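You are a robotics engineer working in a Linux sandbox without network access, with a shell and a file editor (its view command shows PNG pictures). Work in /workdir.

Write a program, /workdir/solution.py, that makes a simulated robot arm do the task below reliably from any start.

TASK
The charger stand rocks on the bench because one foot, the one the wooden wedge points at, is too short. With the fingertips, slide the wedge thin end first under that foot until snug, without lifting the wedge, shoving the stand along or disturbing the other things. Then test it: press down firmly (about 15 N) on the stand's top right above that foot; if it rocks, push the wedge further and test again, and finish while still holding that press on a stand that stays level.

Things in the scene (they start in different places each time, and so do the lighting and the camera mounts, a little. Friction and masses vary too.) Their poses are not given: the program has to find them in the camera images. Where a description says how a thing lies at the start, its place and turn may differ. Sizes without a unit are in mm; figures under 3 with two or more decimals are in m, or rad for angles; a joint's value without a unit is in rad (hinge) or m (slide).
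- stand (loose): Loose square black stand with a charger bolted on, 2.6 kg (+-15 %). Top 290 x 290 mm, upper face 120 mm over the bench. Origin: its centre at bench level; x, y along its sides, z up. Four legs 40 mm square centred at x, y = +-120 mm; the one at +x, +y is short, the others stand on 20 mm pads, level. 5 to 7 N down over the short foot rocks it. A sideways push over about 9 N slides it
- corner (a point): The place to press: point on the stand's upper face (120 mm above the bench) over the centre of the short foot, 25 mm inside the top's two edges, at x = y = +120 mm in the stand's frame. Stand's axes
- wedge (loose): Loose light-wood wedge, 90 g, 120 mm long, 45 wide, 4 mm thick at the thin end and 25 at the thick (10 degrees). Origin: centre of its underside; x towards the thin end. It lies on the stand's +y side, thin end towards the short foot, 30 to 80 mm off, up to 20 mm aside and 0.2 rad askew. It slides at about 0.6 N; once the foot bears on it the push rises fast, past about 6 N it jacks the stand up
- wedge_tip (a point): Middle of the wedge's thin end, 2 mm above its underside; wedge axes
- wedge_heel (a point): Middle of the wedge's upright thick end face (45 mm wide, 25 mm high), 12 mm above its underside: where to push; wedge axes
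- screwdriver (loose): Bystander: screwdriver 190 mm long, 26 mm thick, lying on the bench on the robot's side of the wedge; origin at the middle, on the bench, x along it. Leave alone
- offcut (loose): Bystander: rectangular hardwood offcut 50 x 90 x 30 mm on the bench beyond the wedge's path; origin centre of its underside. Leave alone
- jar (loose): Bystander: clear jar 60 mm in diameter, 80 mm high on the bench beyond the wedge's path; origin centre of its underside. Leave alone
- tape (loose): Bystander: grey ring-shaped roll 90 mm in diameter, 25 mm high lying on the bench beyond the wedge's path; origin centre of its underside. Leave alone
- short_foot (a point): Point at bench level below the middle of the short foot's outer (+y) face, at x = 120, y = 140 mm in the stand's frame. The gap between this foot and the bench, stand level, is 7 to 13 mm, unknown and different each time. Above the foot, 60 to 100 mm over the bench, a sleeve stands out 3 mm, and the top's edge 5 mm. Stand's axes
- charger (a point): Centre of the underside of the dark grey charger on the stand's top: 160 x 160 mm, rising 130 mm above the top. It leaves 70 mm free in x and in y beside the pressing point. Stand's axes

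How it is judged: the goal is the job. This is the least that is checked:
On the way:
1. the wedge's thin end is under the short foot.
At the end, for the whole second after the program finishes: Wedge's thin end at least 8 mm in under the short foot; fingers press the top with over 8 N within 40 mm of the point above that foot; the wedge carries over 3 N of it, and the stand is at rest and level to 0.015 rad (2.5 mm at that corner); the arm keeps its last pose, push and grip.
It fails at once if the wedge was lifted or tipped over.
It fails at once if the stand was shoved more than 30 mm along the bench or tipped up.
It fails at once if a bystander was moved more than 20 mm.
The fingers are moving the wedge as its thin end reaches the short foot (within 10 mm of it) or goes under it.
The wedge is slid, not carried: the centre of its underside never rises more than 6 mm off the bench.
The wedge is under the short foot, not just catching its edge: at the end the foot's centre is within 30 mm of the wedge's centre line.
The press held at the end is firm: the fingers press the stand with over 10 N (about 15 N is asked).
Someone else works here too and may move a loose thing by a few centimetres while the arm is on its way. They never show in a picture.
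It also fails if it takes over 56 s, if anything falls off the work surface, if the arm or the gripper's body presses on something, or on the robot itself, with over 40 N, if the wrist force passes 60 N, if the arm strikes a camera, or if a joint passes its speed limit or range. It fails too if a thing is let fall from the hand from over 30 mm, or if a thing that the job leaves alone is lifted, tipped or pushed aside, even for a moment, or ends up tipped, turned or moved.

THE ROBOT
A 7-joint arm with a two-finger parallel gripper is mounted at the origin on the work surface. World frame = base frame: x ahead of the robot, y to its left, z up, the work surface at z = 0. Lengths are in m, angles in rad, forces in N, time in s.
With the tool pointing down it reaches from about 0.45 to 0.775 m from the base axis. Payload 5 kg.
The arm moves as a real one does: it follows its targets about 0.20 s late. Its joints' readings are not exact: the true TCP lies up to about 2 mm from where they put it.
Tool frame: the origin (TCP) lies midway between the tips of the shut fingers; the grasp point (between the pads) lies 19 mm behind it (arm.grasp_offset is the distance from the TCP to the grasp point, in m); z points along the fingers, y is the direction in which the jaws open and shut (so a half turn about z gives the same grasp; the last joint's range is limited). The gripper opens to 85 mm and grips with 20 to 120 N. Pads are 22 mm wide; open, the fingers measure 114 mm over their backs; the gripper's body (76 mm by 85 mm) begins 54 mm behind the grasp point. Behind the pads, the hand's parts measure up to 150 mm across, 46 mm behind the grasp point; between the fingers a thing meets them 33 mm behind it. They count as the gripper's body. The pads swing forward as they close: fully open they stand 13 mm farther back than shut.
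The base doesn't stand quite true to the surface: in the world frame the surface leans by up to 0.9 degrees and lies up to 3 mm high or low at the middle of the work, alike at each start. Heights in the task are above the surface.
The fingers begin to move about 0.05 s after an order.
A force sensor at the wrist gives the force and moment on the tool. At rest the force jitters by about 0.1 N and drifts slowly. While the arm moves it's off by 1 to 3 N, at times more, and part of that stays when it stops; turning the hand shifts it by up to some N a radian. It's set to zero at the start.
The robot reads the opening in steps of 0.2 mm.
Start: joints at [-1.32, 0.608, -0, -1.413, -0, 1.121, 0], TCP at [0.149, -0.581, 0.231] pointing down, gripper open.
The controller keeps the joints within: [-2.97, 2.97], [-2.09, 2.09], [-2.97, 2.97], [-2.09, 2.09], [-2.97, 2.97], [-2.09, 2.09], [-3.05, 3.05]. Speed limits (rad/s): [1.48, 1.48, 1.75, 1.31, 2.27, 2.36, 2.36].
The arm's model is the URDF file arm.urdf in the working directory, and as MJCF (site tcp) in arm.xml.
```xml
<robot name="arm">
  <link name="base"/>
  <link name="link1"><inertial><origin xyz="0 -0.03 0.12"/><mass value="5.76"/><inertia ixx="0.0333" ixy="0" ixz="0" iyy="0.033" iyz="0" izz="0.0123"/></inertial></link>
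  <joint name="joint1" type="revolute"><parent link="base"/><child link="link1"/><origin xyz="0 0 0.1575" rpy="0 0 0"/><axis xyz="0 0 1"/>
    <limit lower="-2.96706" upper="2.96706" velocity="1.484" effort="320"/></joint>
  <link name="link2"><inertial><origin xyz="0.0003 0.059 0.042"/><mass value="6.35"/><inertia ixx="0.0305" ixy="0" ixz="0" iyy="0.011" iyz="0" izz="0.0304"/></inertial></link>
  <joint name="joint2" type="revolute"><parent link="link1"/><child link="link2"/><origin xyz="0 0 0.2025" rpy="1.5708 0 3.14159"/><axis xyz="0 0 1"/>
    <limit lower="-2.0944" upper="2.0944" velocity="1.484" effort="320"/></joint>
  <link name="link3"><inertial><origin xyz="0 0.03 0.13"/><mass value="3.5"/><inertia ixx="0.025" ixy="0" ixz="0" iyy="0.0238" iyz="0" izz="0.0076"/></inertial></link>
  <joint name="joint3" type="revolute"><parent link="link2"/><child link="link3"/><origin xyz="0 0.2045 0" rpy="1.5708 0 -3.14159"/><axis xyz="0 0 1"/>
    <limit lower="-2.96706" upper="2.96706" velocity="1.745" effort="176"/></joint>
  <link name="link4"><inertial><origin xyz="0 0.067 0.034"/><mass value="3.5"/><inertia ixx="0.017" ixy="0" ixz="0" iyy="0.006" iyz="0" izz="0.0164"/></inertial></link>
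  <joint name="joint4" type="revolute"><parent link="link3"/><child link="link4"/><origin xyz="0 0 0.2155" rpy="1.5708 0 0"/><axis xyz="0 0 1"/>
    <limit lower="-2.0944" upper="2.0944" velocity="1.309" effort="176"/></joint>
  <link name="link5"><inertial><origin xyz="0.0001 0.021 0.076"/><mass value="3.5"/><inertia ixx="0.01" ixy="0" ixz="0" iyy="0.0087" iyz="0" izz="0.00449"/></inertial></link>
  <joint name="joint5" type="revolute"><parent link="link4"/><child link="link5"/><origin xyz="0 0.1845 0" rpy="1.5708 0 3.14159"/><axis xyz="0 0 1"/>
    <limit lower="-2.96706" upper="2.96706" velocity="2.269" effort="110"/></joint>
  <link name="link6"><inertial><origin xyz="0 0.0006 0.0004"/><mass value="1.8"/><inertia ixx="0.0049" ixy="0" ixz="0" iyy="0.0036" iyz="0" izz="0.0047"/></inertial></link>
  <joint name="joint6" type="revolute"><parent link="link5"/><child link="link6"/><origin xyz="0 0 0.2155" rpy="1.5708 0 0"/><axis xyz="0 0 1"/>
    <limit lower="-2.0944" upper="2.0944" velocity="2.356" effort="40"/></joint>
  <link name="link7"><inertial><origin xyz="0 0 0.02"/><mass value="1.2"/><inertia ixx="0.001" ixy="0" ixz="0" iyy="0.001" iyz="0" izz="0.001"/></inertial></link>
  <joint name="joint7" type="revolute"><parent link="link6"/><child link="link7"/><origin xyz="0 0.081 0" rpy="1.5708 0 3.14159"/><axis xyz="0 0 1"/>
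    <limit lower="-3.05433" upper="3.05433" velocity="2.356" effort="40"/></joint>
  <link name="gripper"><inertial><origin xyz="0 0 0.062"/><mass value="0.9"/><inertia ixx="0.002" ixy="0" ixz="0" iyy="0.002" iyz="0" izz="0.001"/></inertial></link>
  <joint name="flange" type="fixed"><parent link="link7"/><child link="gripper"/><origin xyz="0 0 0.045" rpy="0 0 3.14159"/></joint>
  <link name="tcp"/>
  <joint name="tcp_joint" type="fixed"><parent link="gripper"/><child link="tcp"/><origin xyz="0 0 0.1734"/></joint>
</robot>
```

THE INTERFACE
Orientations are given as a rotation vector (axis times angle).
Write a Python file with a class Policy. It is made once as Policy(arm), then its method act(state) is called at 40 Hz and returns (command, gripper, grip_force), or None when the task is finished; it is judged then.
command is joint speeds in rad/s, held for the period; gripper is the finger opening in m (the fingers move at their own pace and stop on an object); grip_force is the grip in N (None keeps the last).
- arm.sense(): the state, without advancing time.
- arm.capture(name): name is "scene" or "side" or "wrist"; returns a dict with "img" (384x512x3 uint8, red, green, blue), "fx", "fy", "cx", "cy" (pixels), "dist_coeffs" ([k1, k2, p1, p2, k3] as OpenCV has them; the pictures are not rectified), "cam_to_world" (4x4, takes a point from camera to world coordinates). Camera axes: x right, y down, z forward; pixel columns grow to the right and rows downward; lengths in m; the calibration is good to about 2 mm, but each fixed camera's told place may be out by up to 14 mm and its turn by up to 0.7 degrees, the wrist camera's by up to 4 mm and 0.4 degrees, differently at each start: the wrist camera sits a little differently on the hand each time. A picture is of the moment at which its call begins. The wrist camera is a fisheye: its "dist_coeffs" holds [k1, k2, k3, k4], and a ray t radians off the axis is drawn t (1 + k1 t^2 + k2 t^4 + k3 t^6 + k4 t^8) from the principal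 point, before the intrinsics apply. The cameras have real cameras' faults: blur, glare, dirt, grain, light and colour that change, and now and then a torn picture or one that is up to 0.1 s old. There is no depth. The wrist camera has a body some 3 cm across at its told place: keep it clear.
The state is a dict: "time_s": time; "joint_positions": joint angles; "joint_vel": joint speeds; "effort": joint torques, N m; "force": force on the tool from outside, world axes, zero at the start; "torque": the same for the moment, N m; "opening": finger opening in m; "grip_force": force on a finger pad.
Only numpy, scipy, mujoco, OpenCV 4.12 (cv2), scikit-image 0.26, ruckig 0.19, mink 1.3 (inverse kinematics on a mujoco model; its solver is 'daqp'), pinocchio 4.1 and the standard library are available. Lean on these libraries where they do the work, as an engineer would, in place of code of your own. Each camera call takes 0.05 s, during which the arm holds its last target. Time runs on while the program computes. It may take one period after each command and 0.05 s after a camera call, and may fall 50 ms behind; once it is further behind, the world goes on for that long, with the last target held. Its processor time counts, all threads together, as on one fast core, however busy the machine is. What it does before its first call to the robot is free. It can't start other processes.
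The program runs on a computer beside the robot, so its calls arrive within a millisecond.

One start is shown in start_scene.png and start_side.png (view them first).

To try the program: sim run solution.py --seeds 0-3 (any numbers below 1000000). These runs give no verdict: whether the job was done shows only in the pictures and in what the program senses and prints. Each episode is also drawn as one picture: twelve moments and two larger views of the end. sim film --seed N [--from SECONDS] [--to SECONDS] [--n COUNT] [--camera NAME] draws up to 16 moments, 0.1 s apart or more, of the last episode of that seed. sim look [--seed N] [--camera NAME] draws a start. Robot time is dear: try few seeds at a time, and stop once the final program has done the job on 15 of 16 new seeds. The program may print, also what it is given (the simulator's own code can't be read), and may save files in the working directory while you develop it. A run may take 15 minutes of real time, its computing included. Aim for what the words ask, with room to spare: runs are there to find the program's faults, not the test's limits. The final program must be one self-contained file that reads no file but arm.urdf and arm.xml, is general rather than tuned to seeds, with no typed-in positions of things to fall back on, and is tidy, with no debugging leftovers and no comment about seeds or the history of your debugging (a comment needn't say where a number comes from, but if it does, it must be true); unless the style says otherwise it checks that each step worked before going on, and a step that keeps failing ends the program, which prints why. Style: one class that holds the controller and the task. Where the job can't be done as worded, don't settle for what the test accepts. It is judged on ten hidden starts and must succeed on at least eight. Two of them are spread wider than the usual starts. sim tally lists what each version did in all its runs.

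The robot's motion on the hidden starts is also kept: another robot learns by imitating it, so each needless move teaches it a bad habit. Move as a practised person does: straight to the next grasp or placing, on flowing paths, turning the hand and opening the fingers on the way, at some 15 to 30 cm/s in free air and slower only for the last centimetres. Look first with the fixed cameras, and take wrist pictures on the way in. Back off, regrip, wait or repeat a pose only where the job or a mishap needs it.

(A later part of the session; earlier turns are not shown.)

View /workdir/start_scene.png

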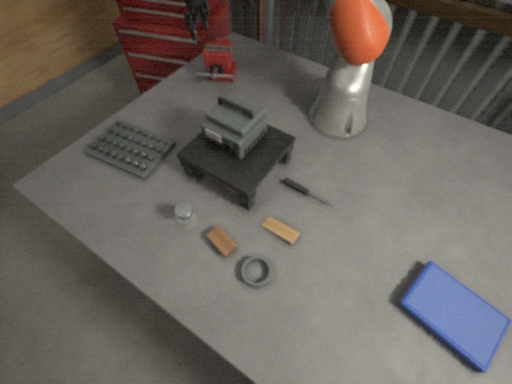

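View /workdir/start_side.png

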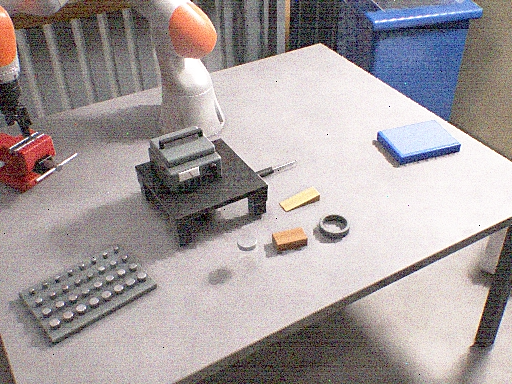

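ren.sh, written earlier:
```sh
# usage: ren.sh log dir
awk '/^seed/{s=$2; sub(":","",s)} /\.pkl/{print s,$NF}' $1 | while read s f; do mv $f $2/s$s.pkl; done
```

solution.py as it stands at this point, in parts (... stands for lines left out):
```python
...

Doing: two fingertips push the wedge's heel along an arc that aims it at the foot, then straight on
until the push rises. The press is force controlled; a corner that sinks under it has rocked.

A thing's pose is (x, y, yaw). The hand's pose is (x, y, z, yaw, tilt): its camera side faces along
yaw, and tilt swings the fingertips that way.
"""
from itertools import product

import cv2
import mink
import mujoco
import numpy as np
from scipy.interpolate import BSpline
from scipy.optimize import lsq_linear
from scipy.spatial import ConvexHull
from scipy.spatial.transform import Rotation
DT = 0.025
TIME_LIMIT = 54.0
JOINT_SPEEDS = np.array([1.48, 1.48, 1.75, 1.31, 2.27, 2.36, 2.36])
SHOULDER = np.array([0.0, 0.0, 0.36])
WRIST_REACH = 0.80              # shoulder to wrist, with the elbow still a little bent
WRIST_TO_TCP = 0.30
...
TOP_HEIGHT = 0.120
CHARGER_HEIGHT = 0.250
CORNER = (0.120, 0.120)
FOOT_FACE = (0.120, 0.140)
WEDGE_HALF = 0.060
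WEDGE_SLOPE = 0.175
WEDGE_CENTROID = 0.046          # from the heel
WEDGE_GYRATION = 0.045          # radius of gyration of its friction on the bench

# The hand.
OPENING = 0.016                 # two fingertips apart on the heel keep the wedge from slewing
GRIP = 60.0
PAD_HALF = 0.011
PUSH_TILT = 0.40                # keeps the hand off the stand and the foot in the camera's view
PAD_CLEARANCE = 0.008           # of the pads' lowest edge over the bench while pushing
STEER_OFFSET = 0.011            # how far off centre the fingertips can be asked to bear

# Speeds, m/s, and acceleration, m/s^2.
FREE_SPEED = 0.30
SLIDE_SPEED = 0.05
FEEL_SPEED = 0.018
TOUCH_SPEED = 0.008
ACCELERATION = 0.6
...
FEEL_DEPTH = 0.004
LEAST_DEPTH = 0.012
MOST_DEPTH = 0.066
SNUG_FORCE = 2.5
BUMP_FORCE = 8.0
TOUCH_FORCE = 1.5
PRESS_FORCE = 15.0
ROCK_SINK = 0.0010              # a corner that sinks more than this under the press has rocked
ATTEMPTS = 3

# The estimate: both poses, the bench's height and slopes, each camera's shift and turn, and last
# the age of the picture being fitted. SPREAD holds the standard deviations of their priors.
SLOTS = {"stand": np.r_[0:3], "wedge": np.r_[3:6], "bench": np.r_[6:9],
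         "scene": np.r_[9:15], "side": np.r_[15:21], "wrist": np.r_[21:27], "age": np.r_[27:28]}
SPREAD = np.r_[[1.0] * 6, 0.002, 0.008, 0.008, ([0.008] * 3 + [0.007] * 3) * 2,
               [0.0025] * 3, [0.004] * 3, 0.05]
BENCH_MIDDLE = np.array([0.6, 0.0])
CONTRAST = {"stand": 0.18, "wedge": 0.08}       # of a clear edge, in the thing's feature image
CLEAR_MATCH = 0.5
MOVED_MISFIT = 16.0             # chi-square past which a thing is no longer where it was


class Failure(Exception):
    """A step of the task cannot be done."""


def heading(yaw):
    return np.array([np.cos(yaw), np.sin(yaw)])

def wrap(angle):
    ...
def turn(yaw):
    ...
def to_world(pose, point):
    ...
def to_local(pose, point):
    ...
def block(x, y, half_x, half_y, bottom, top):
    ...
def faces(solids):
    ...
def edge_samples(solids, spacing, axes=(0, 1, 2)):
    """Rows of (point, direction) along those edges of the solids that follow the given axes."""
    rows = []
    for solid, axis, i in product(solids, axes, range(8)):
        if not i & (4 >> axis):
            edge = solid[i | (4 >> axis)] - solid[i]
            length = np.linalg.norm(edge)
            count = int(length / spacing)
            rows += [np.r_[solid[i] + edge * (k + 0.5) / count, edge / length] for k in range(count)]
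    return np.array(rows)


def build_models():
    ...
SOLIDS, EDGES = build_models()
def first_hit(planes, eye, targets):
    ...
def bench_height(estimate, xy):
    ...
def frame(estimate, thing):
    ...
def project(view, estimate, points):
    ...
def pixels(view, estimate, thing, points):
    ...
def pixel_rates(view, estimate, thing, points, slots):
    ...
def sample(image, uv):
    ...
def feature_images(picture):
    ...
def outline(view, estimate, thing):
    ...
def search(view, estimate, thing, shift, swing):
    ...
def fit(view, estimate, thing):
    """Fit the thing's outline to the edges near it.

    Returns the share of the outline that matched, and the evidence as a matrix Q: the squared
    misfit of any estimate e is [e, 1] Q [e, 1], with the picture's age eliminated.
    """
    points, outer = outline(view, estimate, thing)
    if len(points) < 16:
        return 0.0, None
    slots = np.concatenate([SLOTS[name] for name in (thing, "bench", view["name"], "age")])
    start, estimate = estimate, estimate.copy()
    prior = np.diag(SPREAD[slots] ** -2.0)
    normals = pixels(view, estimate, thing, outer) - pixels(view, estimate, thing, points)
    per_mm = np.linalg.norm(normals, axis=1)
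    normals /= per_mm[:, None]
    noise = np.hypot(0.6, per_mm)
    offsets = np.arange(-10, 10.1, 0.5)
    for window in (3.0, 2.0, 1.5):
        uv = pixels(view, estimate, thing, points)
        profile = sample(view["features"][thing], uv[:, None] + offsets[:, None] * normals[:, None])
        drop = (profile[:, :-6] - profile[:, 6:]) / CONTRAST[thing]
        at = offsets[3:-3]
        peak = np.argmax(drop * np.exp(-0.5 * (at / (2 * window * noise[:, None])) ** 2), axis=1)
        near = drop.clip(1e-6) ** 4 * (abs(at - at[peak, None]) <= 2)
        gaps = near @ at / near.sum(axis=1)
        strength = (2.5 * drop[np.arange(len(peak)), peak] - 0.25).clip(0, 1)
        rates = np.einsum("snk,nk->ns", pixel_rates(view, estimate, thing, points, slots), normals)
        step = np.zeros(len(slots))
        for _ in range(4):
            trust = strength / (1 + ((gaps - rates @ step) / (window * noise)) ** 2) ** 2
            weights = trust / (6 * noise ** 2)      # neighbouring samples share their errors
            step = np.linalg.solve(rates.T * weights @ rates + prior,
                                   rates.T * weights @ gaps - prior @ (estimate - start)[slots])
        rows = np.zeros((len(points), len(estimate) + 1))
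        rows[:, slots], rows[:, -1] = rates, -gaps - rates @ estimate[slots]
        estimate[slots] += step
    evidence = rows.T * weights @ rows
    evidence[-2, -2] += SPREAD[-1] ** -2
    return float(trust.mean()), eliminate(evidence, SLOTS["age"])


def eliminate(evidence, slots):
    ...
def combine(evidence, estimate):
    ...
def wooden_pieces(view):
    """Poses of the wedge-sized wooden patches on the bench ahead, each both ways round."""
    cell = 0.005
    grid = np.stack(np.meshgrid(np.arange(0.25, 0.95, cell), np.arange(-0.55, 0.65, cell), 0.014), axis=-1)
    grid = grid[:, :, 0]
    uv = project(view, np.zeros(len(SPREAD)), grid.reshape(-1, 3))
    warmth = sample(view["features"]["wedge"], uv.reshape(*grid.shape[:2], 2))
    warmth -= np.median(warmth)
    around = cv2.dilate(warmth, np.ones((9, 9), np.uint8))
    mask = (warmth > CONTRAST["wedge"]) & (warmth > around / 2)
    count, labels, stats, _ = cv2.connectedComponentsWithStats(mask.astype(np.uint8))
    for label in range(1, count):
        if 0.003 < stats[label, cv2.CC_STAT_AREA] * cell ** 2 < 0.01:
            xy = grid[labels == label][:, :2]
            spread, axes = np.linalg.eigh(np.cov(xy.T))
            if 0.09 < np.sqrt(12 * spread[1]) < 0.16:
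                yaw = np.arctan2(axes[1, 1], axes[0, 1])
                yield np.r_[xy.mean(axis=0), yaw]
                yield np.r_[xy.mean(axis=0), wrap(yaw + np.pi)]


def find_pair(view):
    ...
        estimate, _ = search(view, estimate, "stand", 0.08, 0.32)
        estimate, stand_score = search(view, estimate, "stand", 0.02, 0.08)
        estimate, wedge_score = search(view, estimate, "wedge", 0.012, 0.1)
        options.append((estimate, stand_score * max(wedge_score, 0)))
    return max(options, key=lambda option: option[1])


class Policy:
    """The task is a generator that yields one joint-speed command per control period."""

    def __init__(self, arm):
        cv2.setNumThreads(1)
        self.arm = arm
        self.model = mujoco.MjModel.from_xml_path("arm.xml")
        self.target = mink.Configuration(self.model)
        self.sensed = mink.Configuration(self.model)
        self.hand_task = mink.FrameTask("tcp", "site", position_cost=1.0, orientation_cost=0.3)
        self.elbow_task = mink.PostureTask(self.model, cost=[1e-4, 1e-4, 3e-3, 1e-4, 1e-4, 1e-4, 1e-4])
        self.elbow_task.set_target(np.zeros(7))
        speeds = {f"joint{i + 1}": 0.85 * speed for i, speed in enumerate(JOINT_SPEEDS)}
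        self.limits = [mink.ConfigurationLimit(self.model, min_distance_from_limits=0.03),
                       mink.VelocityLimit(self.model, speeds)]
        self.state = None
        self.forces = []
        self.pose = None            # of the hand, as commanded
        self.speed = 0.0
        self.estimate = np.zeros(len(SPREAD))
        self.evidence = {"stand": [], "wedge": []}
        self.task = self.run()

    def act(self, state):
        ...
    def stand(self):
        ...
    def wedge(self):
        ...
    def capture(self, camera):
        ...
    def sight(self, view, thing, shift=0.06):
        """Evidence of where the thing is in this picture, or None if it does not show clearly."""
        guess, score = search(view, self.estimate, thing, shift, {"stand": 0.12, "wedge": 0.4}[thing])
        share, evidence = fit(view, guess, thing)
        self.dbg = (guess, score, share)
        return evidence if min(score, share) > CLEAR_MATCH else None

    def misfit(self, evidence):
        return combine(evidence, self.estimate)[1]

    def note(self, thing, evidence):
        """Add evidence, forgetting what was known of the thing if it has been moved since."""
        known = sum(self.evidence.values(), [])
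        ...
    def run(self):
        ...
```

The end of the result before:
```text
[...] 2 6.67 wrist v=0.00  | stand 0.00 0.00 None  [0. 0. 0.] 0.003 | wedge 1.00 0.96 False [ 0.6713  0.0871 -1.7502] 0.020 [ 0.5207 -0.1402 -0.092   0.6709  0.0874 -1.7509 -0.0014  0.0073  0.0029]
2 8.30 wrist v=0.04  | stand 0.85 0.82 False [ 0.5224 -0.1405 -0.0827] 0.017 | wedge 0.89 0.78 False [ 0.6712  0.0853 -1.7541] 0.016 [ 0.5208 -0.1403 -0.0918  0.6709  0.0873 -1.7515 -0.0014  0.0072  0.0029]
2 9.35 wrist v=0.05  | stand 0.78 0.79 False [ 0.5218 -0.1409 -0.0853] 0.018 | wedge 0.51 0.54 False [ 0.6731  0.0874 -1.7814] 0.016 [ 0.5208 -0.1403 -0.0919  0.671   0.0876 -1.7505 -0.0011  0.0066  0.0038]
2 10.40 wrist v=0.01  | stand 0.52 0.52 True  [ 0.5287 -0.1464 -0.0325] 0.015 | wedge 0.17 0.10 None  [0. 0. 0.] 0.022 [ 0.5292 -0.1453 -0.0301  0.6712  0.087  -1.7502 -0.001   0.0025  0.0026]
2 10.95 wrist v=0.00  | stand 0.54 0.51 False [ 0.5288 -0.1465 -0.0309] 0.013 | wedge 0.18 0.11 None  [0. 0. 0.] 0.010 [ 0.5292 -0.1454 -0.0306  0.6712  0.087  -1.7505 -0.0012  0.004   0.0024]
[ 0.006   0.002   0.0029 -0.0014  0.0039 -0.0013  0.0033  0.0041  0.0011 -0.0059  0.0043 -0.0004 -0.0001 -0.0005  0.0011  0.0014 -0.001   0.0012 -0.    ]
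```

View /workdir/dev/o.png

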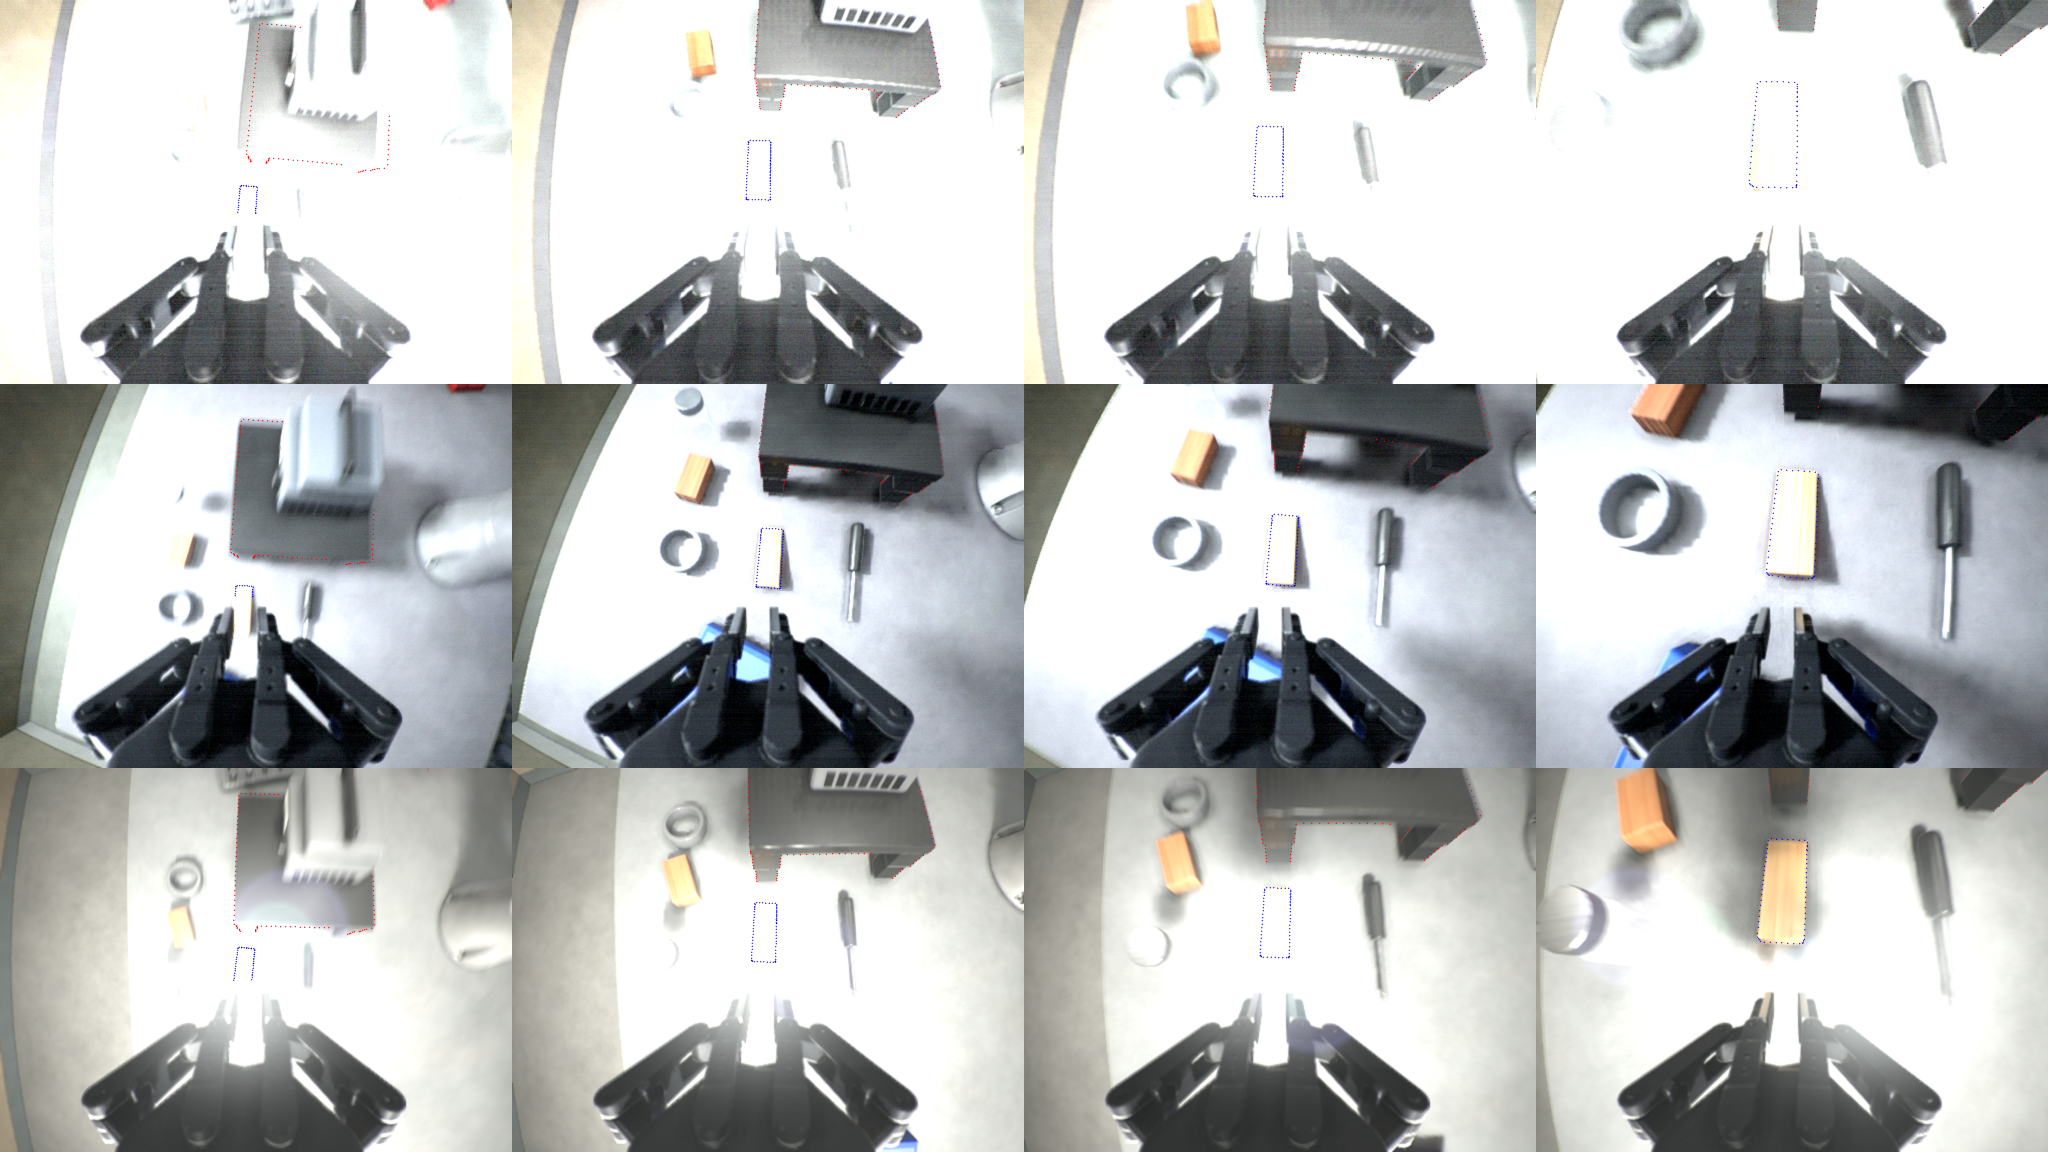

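```bash
cd /workdir && python - <<'E'
s=open('solution.py').read()
s=s.replace('''    noise = np.hypot(0.6, per_mm)
''','''    smear = np.linalg.norm(pixel_rates(view, estimate, thing, points, SLOTS["age"])[0], axis=1)
    noise = np.sqrt(0.6 ** 2 + per_mm ** 2 + (0.01 * smear) ** 2)
''')
s=s.replace('''MOVED_MISFIT = 16.0             # chi-square past which a thing is no longer where it was
''','''MOVED_MISFIT = 16.0             # chi-square past which a thing is no longer where it was
MOVED_SHIFT = 0.008
PICTURE_PERIODS = 8
''').replace("CLEAR_MATCH = 0.5","CLEAR_MATCH = 0.45").replace("0.002, 0.008, 0.008,","0.002, 0.005, 0.005,")
s=s.replace("from itertools import product","from itertools import count, cycle, product")
s=s.replace("count = int(length / spacing)\n            rows += [np.r_[solid[i] + edge * (k + 0.5) / count, edge / length] for k in range(count)]","steps = int(length / spacing)\n            rows += [np.r_[solid[i] + edge * (k + 0.5) / steps, edge / length] for k in range(steps)]")
s=s.replace("count, labels, stats, _ =","patches, labels, stats, _ =").replace("range(1, count)","range(1, patches)")
s=s.replace('''class Policy:
''','''def steering(wedge, foot):
    """Sideslip (rad) and curvature (1/m) of the wedge's centroid that aim it squarely at the foot.

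    Both are limited by how far off centre the fingertips can bear on the heel.
    """
    along, aside = to_local(foot, to_world(wedge, (WEDGE_CENTROID - WEDGE_HALF, 0)))
    skew = wrap(wedge[2] - foot[2])
    lead = 2 * WEDGE_HALF - WEDGE_CENTROID - LEAST_DEPTH
    travel = max(-along - lead, 0.04)
    span = max(-along, travel)
    slip = np.array([1.0, 0.0])
    curvature = np.array([-WEDGE_CENTROID, 1.0]) / WEDGE_GYRATION ** 2
    effects = np.array([travel * (slip + curvature * (span - travel / 2)), travel * curvature, slip])
    errors = np.array([aside + skew * span, skew, 0.0])
    tolerances = np.array([0.005, 0.1, 0.5])
    most = np.array([0.2, STEER_OFFSET])
    best = lsq_linear(effects / tolerances[:, None], -errors / tolerances, (-most, most), method="bvls").x
    return slip @ best, curvature @ best


def hand_rotation(yaw, tilt):
    return Rotation.from_euler("ZYX", [yaw, -tilt, np.pi]).as_matrix()


def reachable_tilt(position, yaw):
    """The largest tilt, up to the one wanted for pushing, that keeps the wrist within reach."""
    for tilt in np.linspace(PUSH_TILT, 0, 9):
        wrist = position - WRIST_TO_TCP * hand_rotation(yaw, tilt)[:, 2]
        if np.linalg.norm(wrist - SHOULDER) < WRIST_REACH:
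            break
    return tilt


class Policy:
''')
s=s.replace('''        self.evidence = {"stand": [], "wedge": []}
''','''        self.evidence = {"stand": [], "wedge": []}
        self.retired = {"stand": [], "wedge": []}       # from before a thing moved
        self.cameras = cycle(("wrist", "scene", "wrist", "side"))
''')
s=s[:s.index("    def misfit(self")]+'''    def weigh(self, *extra):
        """The estimate and its misfit from all evidence so far and any extra."""
        known = [*self.evidence.values(), *self.retired.values()]
        return combine(sum(known, list(extra)), self.estimate)

    def retire(self, thing, evidence):
        """Forget where the thing was, but keep what this evidence of it says about the cameras."""
        self.retired[thing] = [eliminate(sum(evidence), SLOTS[thing])] if evidence else []
        self.evidence[thing] = []

    def note(self, view, thing):
        """Update the estimate from a picture; return whether the thing showed in it."""
        evidence = self.sight(view, thing)
        if evidence is None:
            return False
        if self.evidence[thing]:
            before, self.evidence[thing] = self.evidence[thing], []
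            misfit = self.weigh(*before, evidence)[1]
            fresh, least = self.weigh(eliminate(sum(before), SLOTS[thing]), evidence)
            shift = np.linalg.norm((fresh - self.estimate)[SLOTS[thing]] * [1, 1, 0.1])
            self.evidence[thing] = before
            if misfit - least > MOVED_MISFIT and shift > MOVED_SHIFT:
                self.retire(thing, before[:-2])     # the last pictures may straddle the move
        self.evidence[thing].append(evidence)
        self.estimate = self.weigh()[0]
        return True

    def look(self, camera):
        """Take a picture and return the names of the things found in it."""
        view = self.capture(camera)
        too_close = camera == "wrist" and view["hand"][1][2] < 0.08
        return {thing for thing in (("wedge",) if too_close else ("stand", "wedge"))
                if self.note(view, thing)}

    def survey(self):
        """Find the stand and the wedge with the fixed cameras."""
        for first, second in (("scene", "side"), ("side", "scene")) * 3:
            view = self.capture(first)
            estimate, score = find_pair(view)
            if score > CLEAR_MATCH:
                self.estimate = estimate
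                if self.note(view, "stand") and self.note(view, "wedge"):
                    self.look(second)
                    return
                self.evidence["stand"] = []
        raise Failure("the cameras show no wedge pointing at the stand")

    def foot(self):
        """The middle of the short foot's outer face, heading in under the stand."""
        return np.r_[to_world(self.stand, FOOT_FACE), self.stand[2] - np.pi / 2]

    def insertion(self, wedge):
        """How far the thin end is in under the foot, and how far the wedge's centre line misses it."""
        foot = self.foot()
        depth = to_local(foot, to_world(wedge, (WEDGE_HALF, 0)))[0]
        return depth, abs(to_local(wedge, to_world(self.stand, CORNER))[1])

    # Moving

    def hand(self):
        """The hand's pose by the joint readings."""
        tcp = self.sensed.get_transform_frame_to_world("tcp", "site")
        x_axis = tcp.rotation().as_matrix()[:, 0]
        return np.r_[tcp.translation(), np.arctan2(x_axis[1], x_axis[0]), np.arcsin(x_axis[2])]

    def force(self, periods=2):
        return np.mean(self.forces[-periods:], axis=0)

    def command(self, pose):
        """Joint speeds that bring the arm's target to this hand pose in one period."""
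        self.pose = np.array(pose)
        rotation = mink.SO3.from_matrix(hand_rotation(*pose[3:]))
        self.hand_task.set_target(mink.SE3.from_rotation_and_translation(rotation, self.pose[:3]))
        speeds = mink.solve_ik(self.target, [self.hand_task, self.elbow_task], DT, "daqp",
                               damping=1e-6, limits=self.limits)
        self.target.integrate_inplace(speeds, DT)
        return speeds

    def stride(self, speed):
        """The distance to cover in this period while changing smoothly to the given speed."""
        self.speed += np.clip(speed - self.speed, -2 * ACCELERATION * DT, ACCELERATION * DT)
        return self.speed * DT

    def halt(self):
        """Stop at once: the arm trails its target, so bring the target back to the hand."""
        self.speed = 0.0
        for pose in np.linspace(self.pose, self.hand(), 3)[1:]:
            yield self.command(pose)

    def follow(self, plan, top_speed, end_speed, watch):
        """Move along the spline over the poses from plan(), which may change as pictures come in.

        watch(length left, period) is called on the way and ends the move by returning true.
        Returns whether the hand got to the end without that and without bumping into anything.
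        """
        start = self.pose
        points = np.array([start, *plan()])
        drift = np.zeros_like(points)
        knots = np.r_[0, 0, 0, np.linspace(0, 1, len(points) - 2), 1, 1, 1]
        places = np.linspace(0, 1, 200)
        place = 0.0
        for period in count():
            drift += DT * (64 * (np.array([start, *plan()]) - points) - 16 * drift)
            points += DT * drift
            curve = BSpline(knots, points, 3)
            steps = np.diff(curve(places), axis=0) * [1, 1, 1, 0.15, 0.15]
            lengths = np.r_[0, np.cumsum(np.linalg.norm(steps, axis=1))]
            done = np.interp(place, places, lengths)
            left = lengths[-1] - done
            if left < 1e-4:
                return True
            bumped = left < 0.1 and np.linalg.norm(self.force() - self.force(40)) > BUMP_FORCE
            if bumped or watch(left, period):
                yield from self.halt()
                return False
            place = np.interp(done + self.stride(min(top_speed, end_speed + 1.6 * left)), lengths, places)
            yield self.command(curve(place))

    # The task

    def push_height(self, xy, tilt):
        return bench_height(self.estimate, xy) + PAD_CLEARANCE + PAD_HALF * np.sin(tilt)

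    def reach_heel(self):
        """Come down behind the wedge and up to its heel, looking on the way; return if that worked."""
        start, top_speed = self.pose, FREE_SPEED
        behind = to_world(self.wedge, (-WEDGE_HALF - 0.05, 0))
        tilt = reachable_tilt(np.r_[behind, 0.15], self.wedge[2])
        across = to_local(self.stand, np.array([start[:2], behind]))[:, 1]
        over_charger = across[0] < 0.1
        if not over_charger:
            top_speed /= 2
        self.cameras = cycle(("wrist", "scene", "wrist", "side"))
        seen, aim = set(), None

        def plan():
            def at(gap, lift):
                xy = to_world(self.wedge, (-WEDGE_HALF - PAD_HALF * np.cos(tilt) - gap, 0))
                return np.r_[xy, self.push_height(xy, tilt) + lift, yaw, tilt]

            def on_way(share, height):
                pose = start + share * (at(0.04, 0) - start)
                pose[2] = height
                return pose

            yaw = start[3] + wrap(self.wedge[2] - start[3])
            if over_charger:
                clear = CHARGER_HEIGHT + 0.09
                past = np.clip((0.13 - across[0]) / (across[1] - across[0]), 0.5, 0.9)
                way = [on_way(0.1, clear), on_way(0.4, clear), on_way(past, clear), at(0.04, 0.22)]
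            else:
                clear = start[2] + 0.05
                way = [on_way(0, clear), on_way(0.5, clear), on_way(1, clear)]
            return way + [at(0.035, 0.03), at(0.03, 0), at(0.015, 0), at(HEEL_GAP, 0)]

        def watch(left, period):
            nonlocal aim
            if left < 0.42 and period % PICTURE_PERIODS == 0:
                seen.update(self.look(next(self.cameras)))
            if self.pose[2] > 0.05 or left > 0.08 or aim is None:
                aim = self.wedge.copy()
            return np.linalg.norm((self.wedge - aim) * [1, 1, 0.05]) > 0.012

        end_speed = SLIDE_SPEED if self.insertion(self.wedge)[0] < -0.01 else FEEL_SPEED
        arrived = yield from self.follow(plan, top_speed, end_speed, watch)
        return arrived and "wedge" in seen

    def push(self, least_depth):
        """Steer the wedge under the foot until the push rises; return how deep it went, or None."""
        nose = WEDGE_HALF + PAD_HALF * np.cos(self.pose[4])
        held = np.r_[to_local(self.pose[[0, 1, 3]], self.wedge[:2]), wrap(self.wedge[2] - self.pose[3])]
        self.retire("wedge", self.evidence["wedge"])
        pushes = []

        def carried(hand):
            return np.r_[to_world(hand[[0, 1, 3]], held[:2]), hand[3] + held[2]]

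        for period in count(1):
            depth = self.insertion(carried(self.pose))[0]
            if depth < -0.006 and period % PICTURE_PERIODS == 0:
                view = self.capture(next(self.cameras))
                hand = self.hand()
                if self.insertion(self.wedge)[0] < self.insertion(carried(hand))[0]:
                    self.estimate[SLOTS["wedge"]] = carried(hand)
                evidence = self.sight(view, "wedge")
                if evidence is not None:
                    wedge = self.weigh(evidence)[0][SLOTS["wedge"]]
                    found = np.r_[to_local(hand[[0, 1, 3]], wedge[:2]), wrap(wedge[2] - hand[3])]
                    self.dbg_held = found
                    held[1:] += 0.5 * (found - held)[1:]

            pushes.append(-self.forces[-1][:2] @ heading(self.pose[3]))
            rise = np.mean(pushes[-2:]) - np.median(pushes[-40:])
            reached = self.insertion(carried(self.hand()))[0]
            if rise > (SNUG_FORCE if reached > least_depth else BUMP_FORCE) or reached > MOST_DEPTH:
                self.estimate[SLOTS["wedge"]] = carried(self.hand())
                yield from self.halt()
                return reached

            stride = self.stride(np.clip(FEEL_SPEED + 2 * (FEEL_DEPTH - depth), FEEL_SPEED, SLIDE_SPEED))
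            slip = curvature = 0.0
            if held[0] > nose:
                held[0] = max(held[0] - stride, nose)
            elif depth < LEAST_DEPTH:
                slip, curvature = steering(carried(self.pose), self.foot())
            lever = nose - WEDGE_HALF + WEDGE_CENTROID
            xy = to_world(self.pose[[0, 1, 3]], stride * np.array([1, slip - curvature * lever]))
            height = self.pose[2] + bench_height(self.estimate, xy) - bench_height(self.estimate, self.pose[:2])
            yield self.command(np.r_[xy, height, self.pose[3] + stride * curvature, self.pose[4]])

    def wedge_is_under(self):
        depth, miss = self.insertion(self.wedge)
        return depth > 0.008 and miss < 0.025

    def reach_corner(self):
        """Rise from the heel to just above the corner, checking the wedge's place on the way."""
        start = self.pose
        back = np.r_[-heading(start[3]), 0, 0, 0]
        up = np.array([0, 0, 1, 0, 0])
        pictures = {4: "scene", 16: "side", 40: "scene"}

        def plan():
            xy = to_world(self.stand, CORNER)
            yaw = start[3] + wrap(self.foot()[2] - start[3])
            corner = np.r_[xy, bench_height(self.estimate, xy) + TOP_HEIGHT, yaw, 0]
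            above = np.r_[start[:2], corner[2] + 0.04, (start[3:] + corner[3:]) / 2]
            return [start + 0.008 * back + 0.002 * up, start + 0.012 * back + 0.04 * up, above,
                    corner + 0.045 * up, corner + 0.02 * up, corner + 0.008 * up]

        def watch(left, period):
            if period in pictures:
                self.look(pictures[period])
            return period > 16 and not self.wedge_is_under()

        return (yield from self.follow(plan, 0.2, TOUCH_SPEED, watch))

    def press(self):
        """Press on the corner with a steady force; return how far it sank under the load."""
        down = np.array([0, 0, -1, 0, 0])
        lowest = self.pose[2] - 0.025
        zero = self.force(8)[2]
        while self.force()[2] - zero < TOUCH_FORCE:
            if self.pose[2] < lowest:
                raise Failure("the fingers did not meet the stand's top")
            yield self.command(self.pose + self.stride(TOUCH_SPEED) * down)
        touched = self.hand()[2]
        yield from self.halt()
        steady = 0
        while steady < 12:
            lack = PRESS_FORCE - (self.force()[2] - zero)
            steady = steady + 1 if abs(lack) < 1.0 else 0
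            if self.pose[2] < lowest:
                break
            yield self.command(self.pose + DT * PRESS_GAIN * lack * down)
        return touched - self.hand()[2]

    def run(self):
        self.target.update(self.sensed.q)
        self.pose = self.hand()
        self.survey()
        least_depth = LEAST_DEPTH
        for _ in range(ATTEMPTS):
            if not (yield from self.reach_heel()):
                trouble = "the fingers did not get to the wedge's heel"
                continue
            depth = yield from self.push(least_depth)
            if not (yield from self.reach_corner()):
                trouble = "the wedge is not under the foot"
                continue
            sink = yield from self.press()
            if sink < ROCK_SINK:
                print(f"Done: wedge {1000 * depth:.0f} mm in, the corner gave {1000 * sink:.1f} mm.")
                return
            trouble = f"the stand still rocks by {1000 * sink:.1f} mm"
            least_depth = depth + 0.5 * sink / WEDGE_SLOPE
        raise Failure(trouble)
'''
s=s.replace("STEER_OFFSET =","HEEL_GAP = 0.005                # where the approach ends and the push begins\nSTEER_OFFSET =")
s=s.replace("ROCK_SINK =","PRESS_GAIN = 0.0002             # m/s for each newton lacking\nROCK_SINK =")
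open('solution.py','w').write(s)
E
cat > dev/tail.py <<'E'


import pickle as _pk, os as _os, time as _tm
np.set_printoptions(precision=4, suppress=True, linewidth=200)
_Base = Policy
class Policy(_Base):
    def __init__(s, arm):
        super().__init__(arm); s._log=[]; s._pics=[]; s._ph='start'; s._ev=[]
    def _p(s,*a): s._ev.append('%.2f '%s.state['time_s']+' '.join(str(x) for x in a))
    def act(s, st):
        r=super().act(st)
        s._log.append(dict(t=st['time_s'],ph=s._ph,pose=s.pose,hand=s.hand(),f=np.array(st['force']),m=np.array(st['torque']),q=np.array(st['joint_positions']),qd=np.array(st['joint_vel']),cmd=None if r is None else r[0],est=s.estimate.copy()))
        if r is None:
            f='/workdir/dev/runs/%d_%d.pkl'%(_tm.time()*1000,_os.getpid()); print(f)
            _pk.dump((s._log,s._pics,s._ev),open(f,'wb'))
        return r
    def capture(s,c):
        st=s.arm.sense(); v=super().capture(c); s._pics.append(dict({k:x for k,x in v.items() if k!='features'},st=st,ph=s._ph,est=s.estimate.copy())); return v
    def sight(s,v,th,*a,**k):
        e=super().sight(v,th,*a,**k)
        o=''
        if e is not None:
            keep=s.evidence[th]; s.evidence[th]=[]
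            x=s.weigh(e,*([eliminate(sum(keep),SLOTS[th])] if keep else []))[0][SLOTS[th]]; s.evidence[th]=keep
            o='%s d %s'%(x,((x-s.estimate[SLOTS[th]])*1000).round(1))
            if s._ph=='push': h=s.hand(); o+=' held %s'%(np.r_[to_local(h[[0,1,3]],x[:2]),wrap(x[2]-h[3])]*1000).round(1)
        s._p('   ',v['name'],th,'z %.3f'%v['hand'][1][2],o or 'MISS'); return e
    def retire(s,th,ev):
        if s._ph!='push': s._p('MOVED',th)
        super().retire(th,ev)
def _wrap(n):
    def g(s,*a):
        s._ph=n; r=yield from getattr(_Base,n)(s,*a)
        s._p(n,'->',r,'depth,miss',(np.array(s.insertion(s.wedge))*1000).round(1),'skew %.3f'%wrap(s.wedge[2]-s.foot()[2]),'hand',s.hand(),'bench',s.estimate[6:9]); return r
    setattr(Policy,n,g)
for _n in('reach_heel','push','reach_corner','press'): _wrap(_n)
E
mkdir -p dev/runs; cat > dev/go.sh <<'E'
cd /workdir; cat solution.py dev/tail.py $2 > dev/dbg.py; sim run dev/dbg.py --seeds $1 > dev/log.txt; sh dev/ren.sh dev/log.txt dev/runs; grep -v -e '\.pkl' -e 'printed:' dev/log.txt | sed 's/(forces smoothed.*limit)//'
E
cat > dev/ev.py <<'E'
import sys,pickle,numpy as np
for s in sys.argv[2:]:
    log,pics,ev=pickle.load(open(f'dev/runs/s{s}.pkl','rb')); print('seed',s)
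    for e in ev:
        if sys.argv[1]=='v' or '    ' not in e[:12]: print('  ',e)
E
cat > dev/pl.py <<'E'
import sys,pickle,numpy as np,cv2
rows=[]
for s in sys.argv[1:]:
    log,pics,ev=pickle.load(open(f'dev/runs/s{s}.pkl','rb'))
    t=np.array([l['t'] for l in log]);f=np.array([l['f'] for l in log]);h=np.array([l['hand'] for l in log])
    v=np.r_[0,np.linalg.norm(np.diff(h[:,:3],axis=0),axis=1)/np.diff(t)]
    im=np.full((330,1600,3),255,'u1'); T=max(16,t[-1]); X=lambda t:t/T*1590; Y=lambda y:270-y*13
    for y in range(-4,21,2): cv2.line(im,(0,Y(y)),(1600,Y(y)),(225,)*3 if y else (0,0,0)); cv2.putText(im,str(y),(0,Y(y)),0,.35,(0,0,0))
    for x in range(int(T)): cv2.putText(im,str(x),(int(X(x)),325),0,.4,(0,0,0))
    for i in range(1,len(log)):
        if log[i]['ph']!=log[i-1]['ph']: cv2.line(im,(int(X(t[i])),0),(int(X(t[i])),330),(150,)*3); cv2.putText(im,log[i]['ph'],(int(X(t[i])),12),0,.45,(0,0,0))
    push=-(f[:,0]*np.cos(h[:,3])+f[:,1]*np.sin(h[:,3]))
    for y,c in((push,(0,0,255)),(f[:,2],(255,0,0)),(v*50,(0,160,0)),(h[:,2]*50,(0,160,220))):
        cv2.polylines(im,[np.c_[X(t),Y(y)].astype('i4')],False,c,1,16)
    cv2.putText(im,f'seed {s}: red push N, blue Fz N, green speed x50, orange z x50',(30,25),0,.45,(0,0,0)); rows.append(im)
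cv2.imwrite('dev/o.png',np.vstack(rows))
E
sh dev/go.sh 0-1; python dev/ev.py v 0 1; python dev/pl.py 0 1
```

View /workdir/dev/o.png

```text
seed 0: ran (16.75 s, 0.05 s of it while the program computed)
  peaks : {'wrist_N': 17.51, 'joint_speed': 0.54}
    Done: wedge 49 mm in, the corner gave 0.1 mm.
seed 1: ran (16.82 s)
  peaks : {'wrist_N': 18.39, 'joint_speed': 0.7}
    Done: wedge 32 mm in, the corner gave 0.2 mm.
seed 0 drawn, picture: /workdir/pics/film_19_0.png
seed 1 drawn, picture: /workdir/pics/film_19_1.png
2 run
seed 0
   0.00     scene stand z 0.231 [ 0.4852 -0.159  -0.1196] d [ -4.2   0.4 -23.4]
   0.00     scene wedge z 0.231 [ 0.6519  0.0862 -1.6568] d [ -1.7  -2.3 -29.8]
   0.00     side stand z 0.231 [ 0.4695 -0.1401 -0.102 ] d [-15.6  18.9  17.6]
   0.00     side wedge z 0.231 [ 0.6455  0.0925 -1.652 ] d [-0.2 -2.   2.2]
   2.95     wrist stand z 0.318 MISS
   2.95     wrist wedge z 0.318 MISS
   3.20     scene stand z 0.302 [ 0.4787 -0.1506 -0.1181] d [-0.4 -0.7 -7.8]
   3.20     scene wedge z 0.302 [ 0.6453  0.0954 -1.6644] d [  0.3   0.7 -12.1]
   3.45     wrist stand z 0.281 MISS
   3.45     wrist wedge z 0.281 MISS
   3.70     side stand z 0.252 [ 0.4781 -0.1492 -0.1038] d [-1.1  0.8  8.4]
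   3.70     side wedge z 0.252 [ 0.6443  0.0957 -1.6444] d [-0.3 -0.6 11. ]
   3.95     wrist stand z 0.212 [ 0.5017 -0.1827 -0.0897] d [ 22.9 -33.8  19.9]
   3.95 MOVED stand
   3.95     wrist wedge z 0.212 MISS
   4.20     scene stand z 0.159 [ 0.4787 -0.1496 -0.118 ] d [-23.1  32.9 -28.7]
   4.20 MOVED stand
   4.20     scene wedge z 0.159 [ 0.6474  0.0915 -1.6594] d [-0.   0.3 -1.8]
   4.45     wrist stand z 0.107 [ 0.5017 -0.1544 -0.1124] d [21.1 -0.5  7.3]
   4.45     wrist wedge z 0.107 MISS
   4.70     side stand z 0.067 [ 0.4952 -0.151  -0.1031] d [-3.5  4.1 15.4]
   4.70     side wedge z 0.067 [ 0.664   0.0905 -1.6572] d [ 0.5 -0.7 -4.1]
   4.95     wrist wedge z 0.038 MISS
   5.20     scene stand z 0.018 [ 0.4969 -0.1541 -0.1148] d [-2.1 -0.8 -4.8]
   5.20     scene wedge z 0.018 [ 0.6643  0.0912 -1.6597] d [ 0.5 -0.2 -6.7]
   5.42 reach_heel -> True depth,miss [-61.7  21.1] skew 0.028 hand [ 0.6694  0.1755  0.0125 -1.6539  0.4001] bench [-0.0004  0.0012 -0.0035]
   5.60     wrist wedge z 0.012 MISS
   5.85     side wedge z 0.012 [ 0.6645  0.0912 -1.6634] d [ 2.2  4.6 -5.6] held [65.3  2.3 -5.7]
   6.10     wrist wedge z 0.012 MISS
   6.35     scene wedge z 0.012 [ 0.6591  0.071  -1.652 ] d [ 1.9  4.1 23.2] held [65.9  2.9 20.3]
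   6.60     wrist wedge z 0.012 MISS
   6.85     side wedge z 0.012 [ 0.6534  0.0513 -1.6774] d [1.8 3.9 2. ] held [66.   3.5 10.7]
   10.07 push -> 0.04913529006935422 depth,miss [49.1  4.8] skew -0.003 hand [ 0.6452  0.052   0.0119 -1.6944  0.3993] bench [-0.0004  0.0012 -0.0035]
   10.18     scene stand z 0.012 [ 0.4983 -0.1527 -0.1175] d [-0.3  0.8 -6.8]
   10.18     scene wedge z 0.012 [ 0.6401 -0.0139 -1.6439] d [ 0.7  3.4 40.9]
   10.53     side stand z 0.027 [ 0.4972 -0.1528 -0.1025] d [-1.3  0.7  9.1]
   10.53     side wedge z 0.027 [ 0.6402 -0.0159 -1.6759] d [ -0.1  -2.7 -33.3]
   11.18     scene stand z 0.132 [ 0.4979 -0.1533 -0.0974] d [-0.7 -0.1 11.8]
   11.18     scene wedge z 0.132 [ 0.639  -0.0138 -1.6351] d [-1.3  1.7 26.4]
   13.05 reach_corner -> True depth,miss [47.1  6.3] skew 0.030 hand [ 0.631  -0.0468  0.1297 -1.6795  0.    ] bench [-0.0005  0.001  -0.0044]
   15.45 press -> 9.711080921900872e-05 depth,miss [47.1  6.3] skew 0.030 hand [ 0.631  -0.0468  0.1223 -1.6795 -0.    ] bench [-0.0005  0.001  -0.0044]
seed 1
   0.00     scene stand z 0.231 [0.4742 0.0304 0.1854] d [ -6.9  -1.1 -10.9]
   0.00     scene wedge z 0.231 [ 0.539   0.3184 -1.3566] d [-11.9  -3.2 -62.1]
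   0.00     side stand z 0.231 [0.4606 0.0416 0.1774] d [-13.6  11.2  -8. ]
   0.00     side wedge z 0.231 [ 0.5348  0.3243 -1.3733] d [  1.    1.7 -14.4]
   3.50     wrist stand z 0.303 [0.4739 0.0317 0.1952] d [ 5.9 -2.3 14.8]
   3.50     wrist wedge z 0.303 MISS
   3.75     scene stand z 0.282 [0.4727 0.0319 0.1826] d [ 0.3  0.3 -0.5]
   3.75     scene wedge z 0.282 [ 0.5379  0.3198 -1.3619] d [ 0.  -0.6  2.3]
   4.00     wrist stand z 0.255 [0.4718 0.0504 0.211 ] d [-0.5 18.8 28.3]
   4.00 MOVED stand
   4.00     wrist wedge z 0.255 MISS
   4.25     side stand z 0.219 [0.4668 0.0347 0.1811] d [ -5.6 -14.9 -31. ]
   4.25     side wedge z 0.219 [ 0.5346  0.3324 -1.3734] d [-0.2  1.4 -7.7]
   4.50     wrist stand z 0.169 [0.474  0.0242 0.1463] d [  6.  -17.9 -37.1]
   4.50 MOVED stand
   4.50     wrist wedge z 0.169 [ 0.5377  0.3265 -1.3525] d [-3.9  6.3 12.6]
   4.75     scene stand z 0.116 [0.4725 0.0372 0.1833] d [-2.3 12.6 36.3]
   4.75     scene wedge z 0.116 [ 0.5374  0.322  -1.3508] d [ 0.4 -0.6  6.6]
   5.00     wrist wedge z 0.073 [ 0.5407  0.323  -1.3708] d [  3.7   0.5 -14.7]
   5.25     side stand z 0.041 [0.4723 0.0348 0.1782] d [-5.6  0.4 -9.8]
   5.25     side wedge z 0.041 [ 0.5395  0.3244 -1.3679] d [-0.1  0.9 -5.2]
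   5.50     wrist wedge z 0.020 [ 0.5407  0.3218 -1.3586] d [ 1.1 -1.7  4.6]
   5.75     scene stand z 0.012 [0.4761 0.0344 0.1852] d [0.1 0.3 2.8]
   5.75     scene wedge z 0.012 [ 0.5401  0.323  -1.3591] d [ 0.1 -0.4  3.4]
   5.83 reach_heel -> True depth,miss [-72.6   0.4] skew 0.025 hand [ 0.5225  0.4035  0.0114 -1.3621  0.4001] bench [ 0.0002  0.0037 -0.0009]
   6.00     wrist wedge z 0.011 [ 0.5408  0.3241 -1.3628] d [ 0.8  0.8 -0.5] held [74.6  1.3 -0.5]
   6.25     side wedge z 0.011 [ 0.5399  0.324  -1.3702] d [-1.7  5.1 -6.4] held [64.8  0.1 -6.7]
   6.50     wrist wedge z 0.011 [ 0.5428  0.3121 -1.3632] d [-0.9  3.   6.3] held [67.   0.2  2.9]
   6.75     scene wedge z 0.011 [ 0.5449  0.3023 -1.368 ] d [-1.   2.9  0.7] held [67.1 -0.1  0.4]
   7.00     wrist wedge z 0.011 [ 0.5474  0.2926 -1.3661] d [-0.7  3.   5. ] held [67.1  0.1  5. ]
   7.25     side wedge z 0.011 [ 0.549   0.2853 -1.3818] d [ -1.3   5.4 -10.4] held [64.5 -0.1 -7.8]
   7.50     wrist wedge z 0.011 MISS
   9.80 push -> 0.032017104926444835 depth,miss [32.   0.3] skew 0.005 hand [ 0.5496  0.2894  0.0114 -1.3804  0.3993] bench [ 0.0002  0.0037 -0.0009]
   9.90     scene stand z 0.011 [0.4759 0.0341 0.1844] d [ 0.  -0.1  1.3]
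   9.90     scene wedge z 0.011 [ 0.5633  0.2229 -1.3463] d [ 0.6  1.7 36.8]
   10.25     side stand z 0.027 [0.4748 0.0341 0.1816] d [-1.  -0.1 -1.8]
   10.25     side wedge z 0.027 [ 0.5631  0.2246 -1.351 ] d [ 0.   1.7 -4.3]
   10.90     scene stand z 0.131 [0.4755 0.0341 0.1844] d [ 0.1 -0.1  1.7]
   10.90     scene wedge z 0.131 [ 0.563   0.2237 -1.35  ] d [ 0.  -0.4  0.8]
   12.85 reach_corner -> True depth,miss [29.3  2.4] skew 0.037 hand [ 0.5716  0.174   0.1298 -1.3879  0.    ] bench [ 0.0002  0.0038 -0.0013]
   15.53 press -> 0.00015363148667732474 depth,miss [29.3  2.4] skew 0.037 hand [ 0.5717  0.174   0.1199 -1.3879 -0.    ] bench [ 0.0002  0.0038 -0.0013]
```

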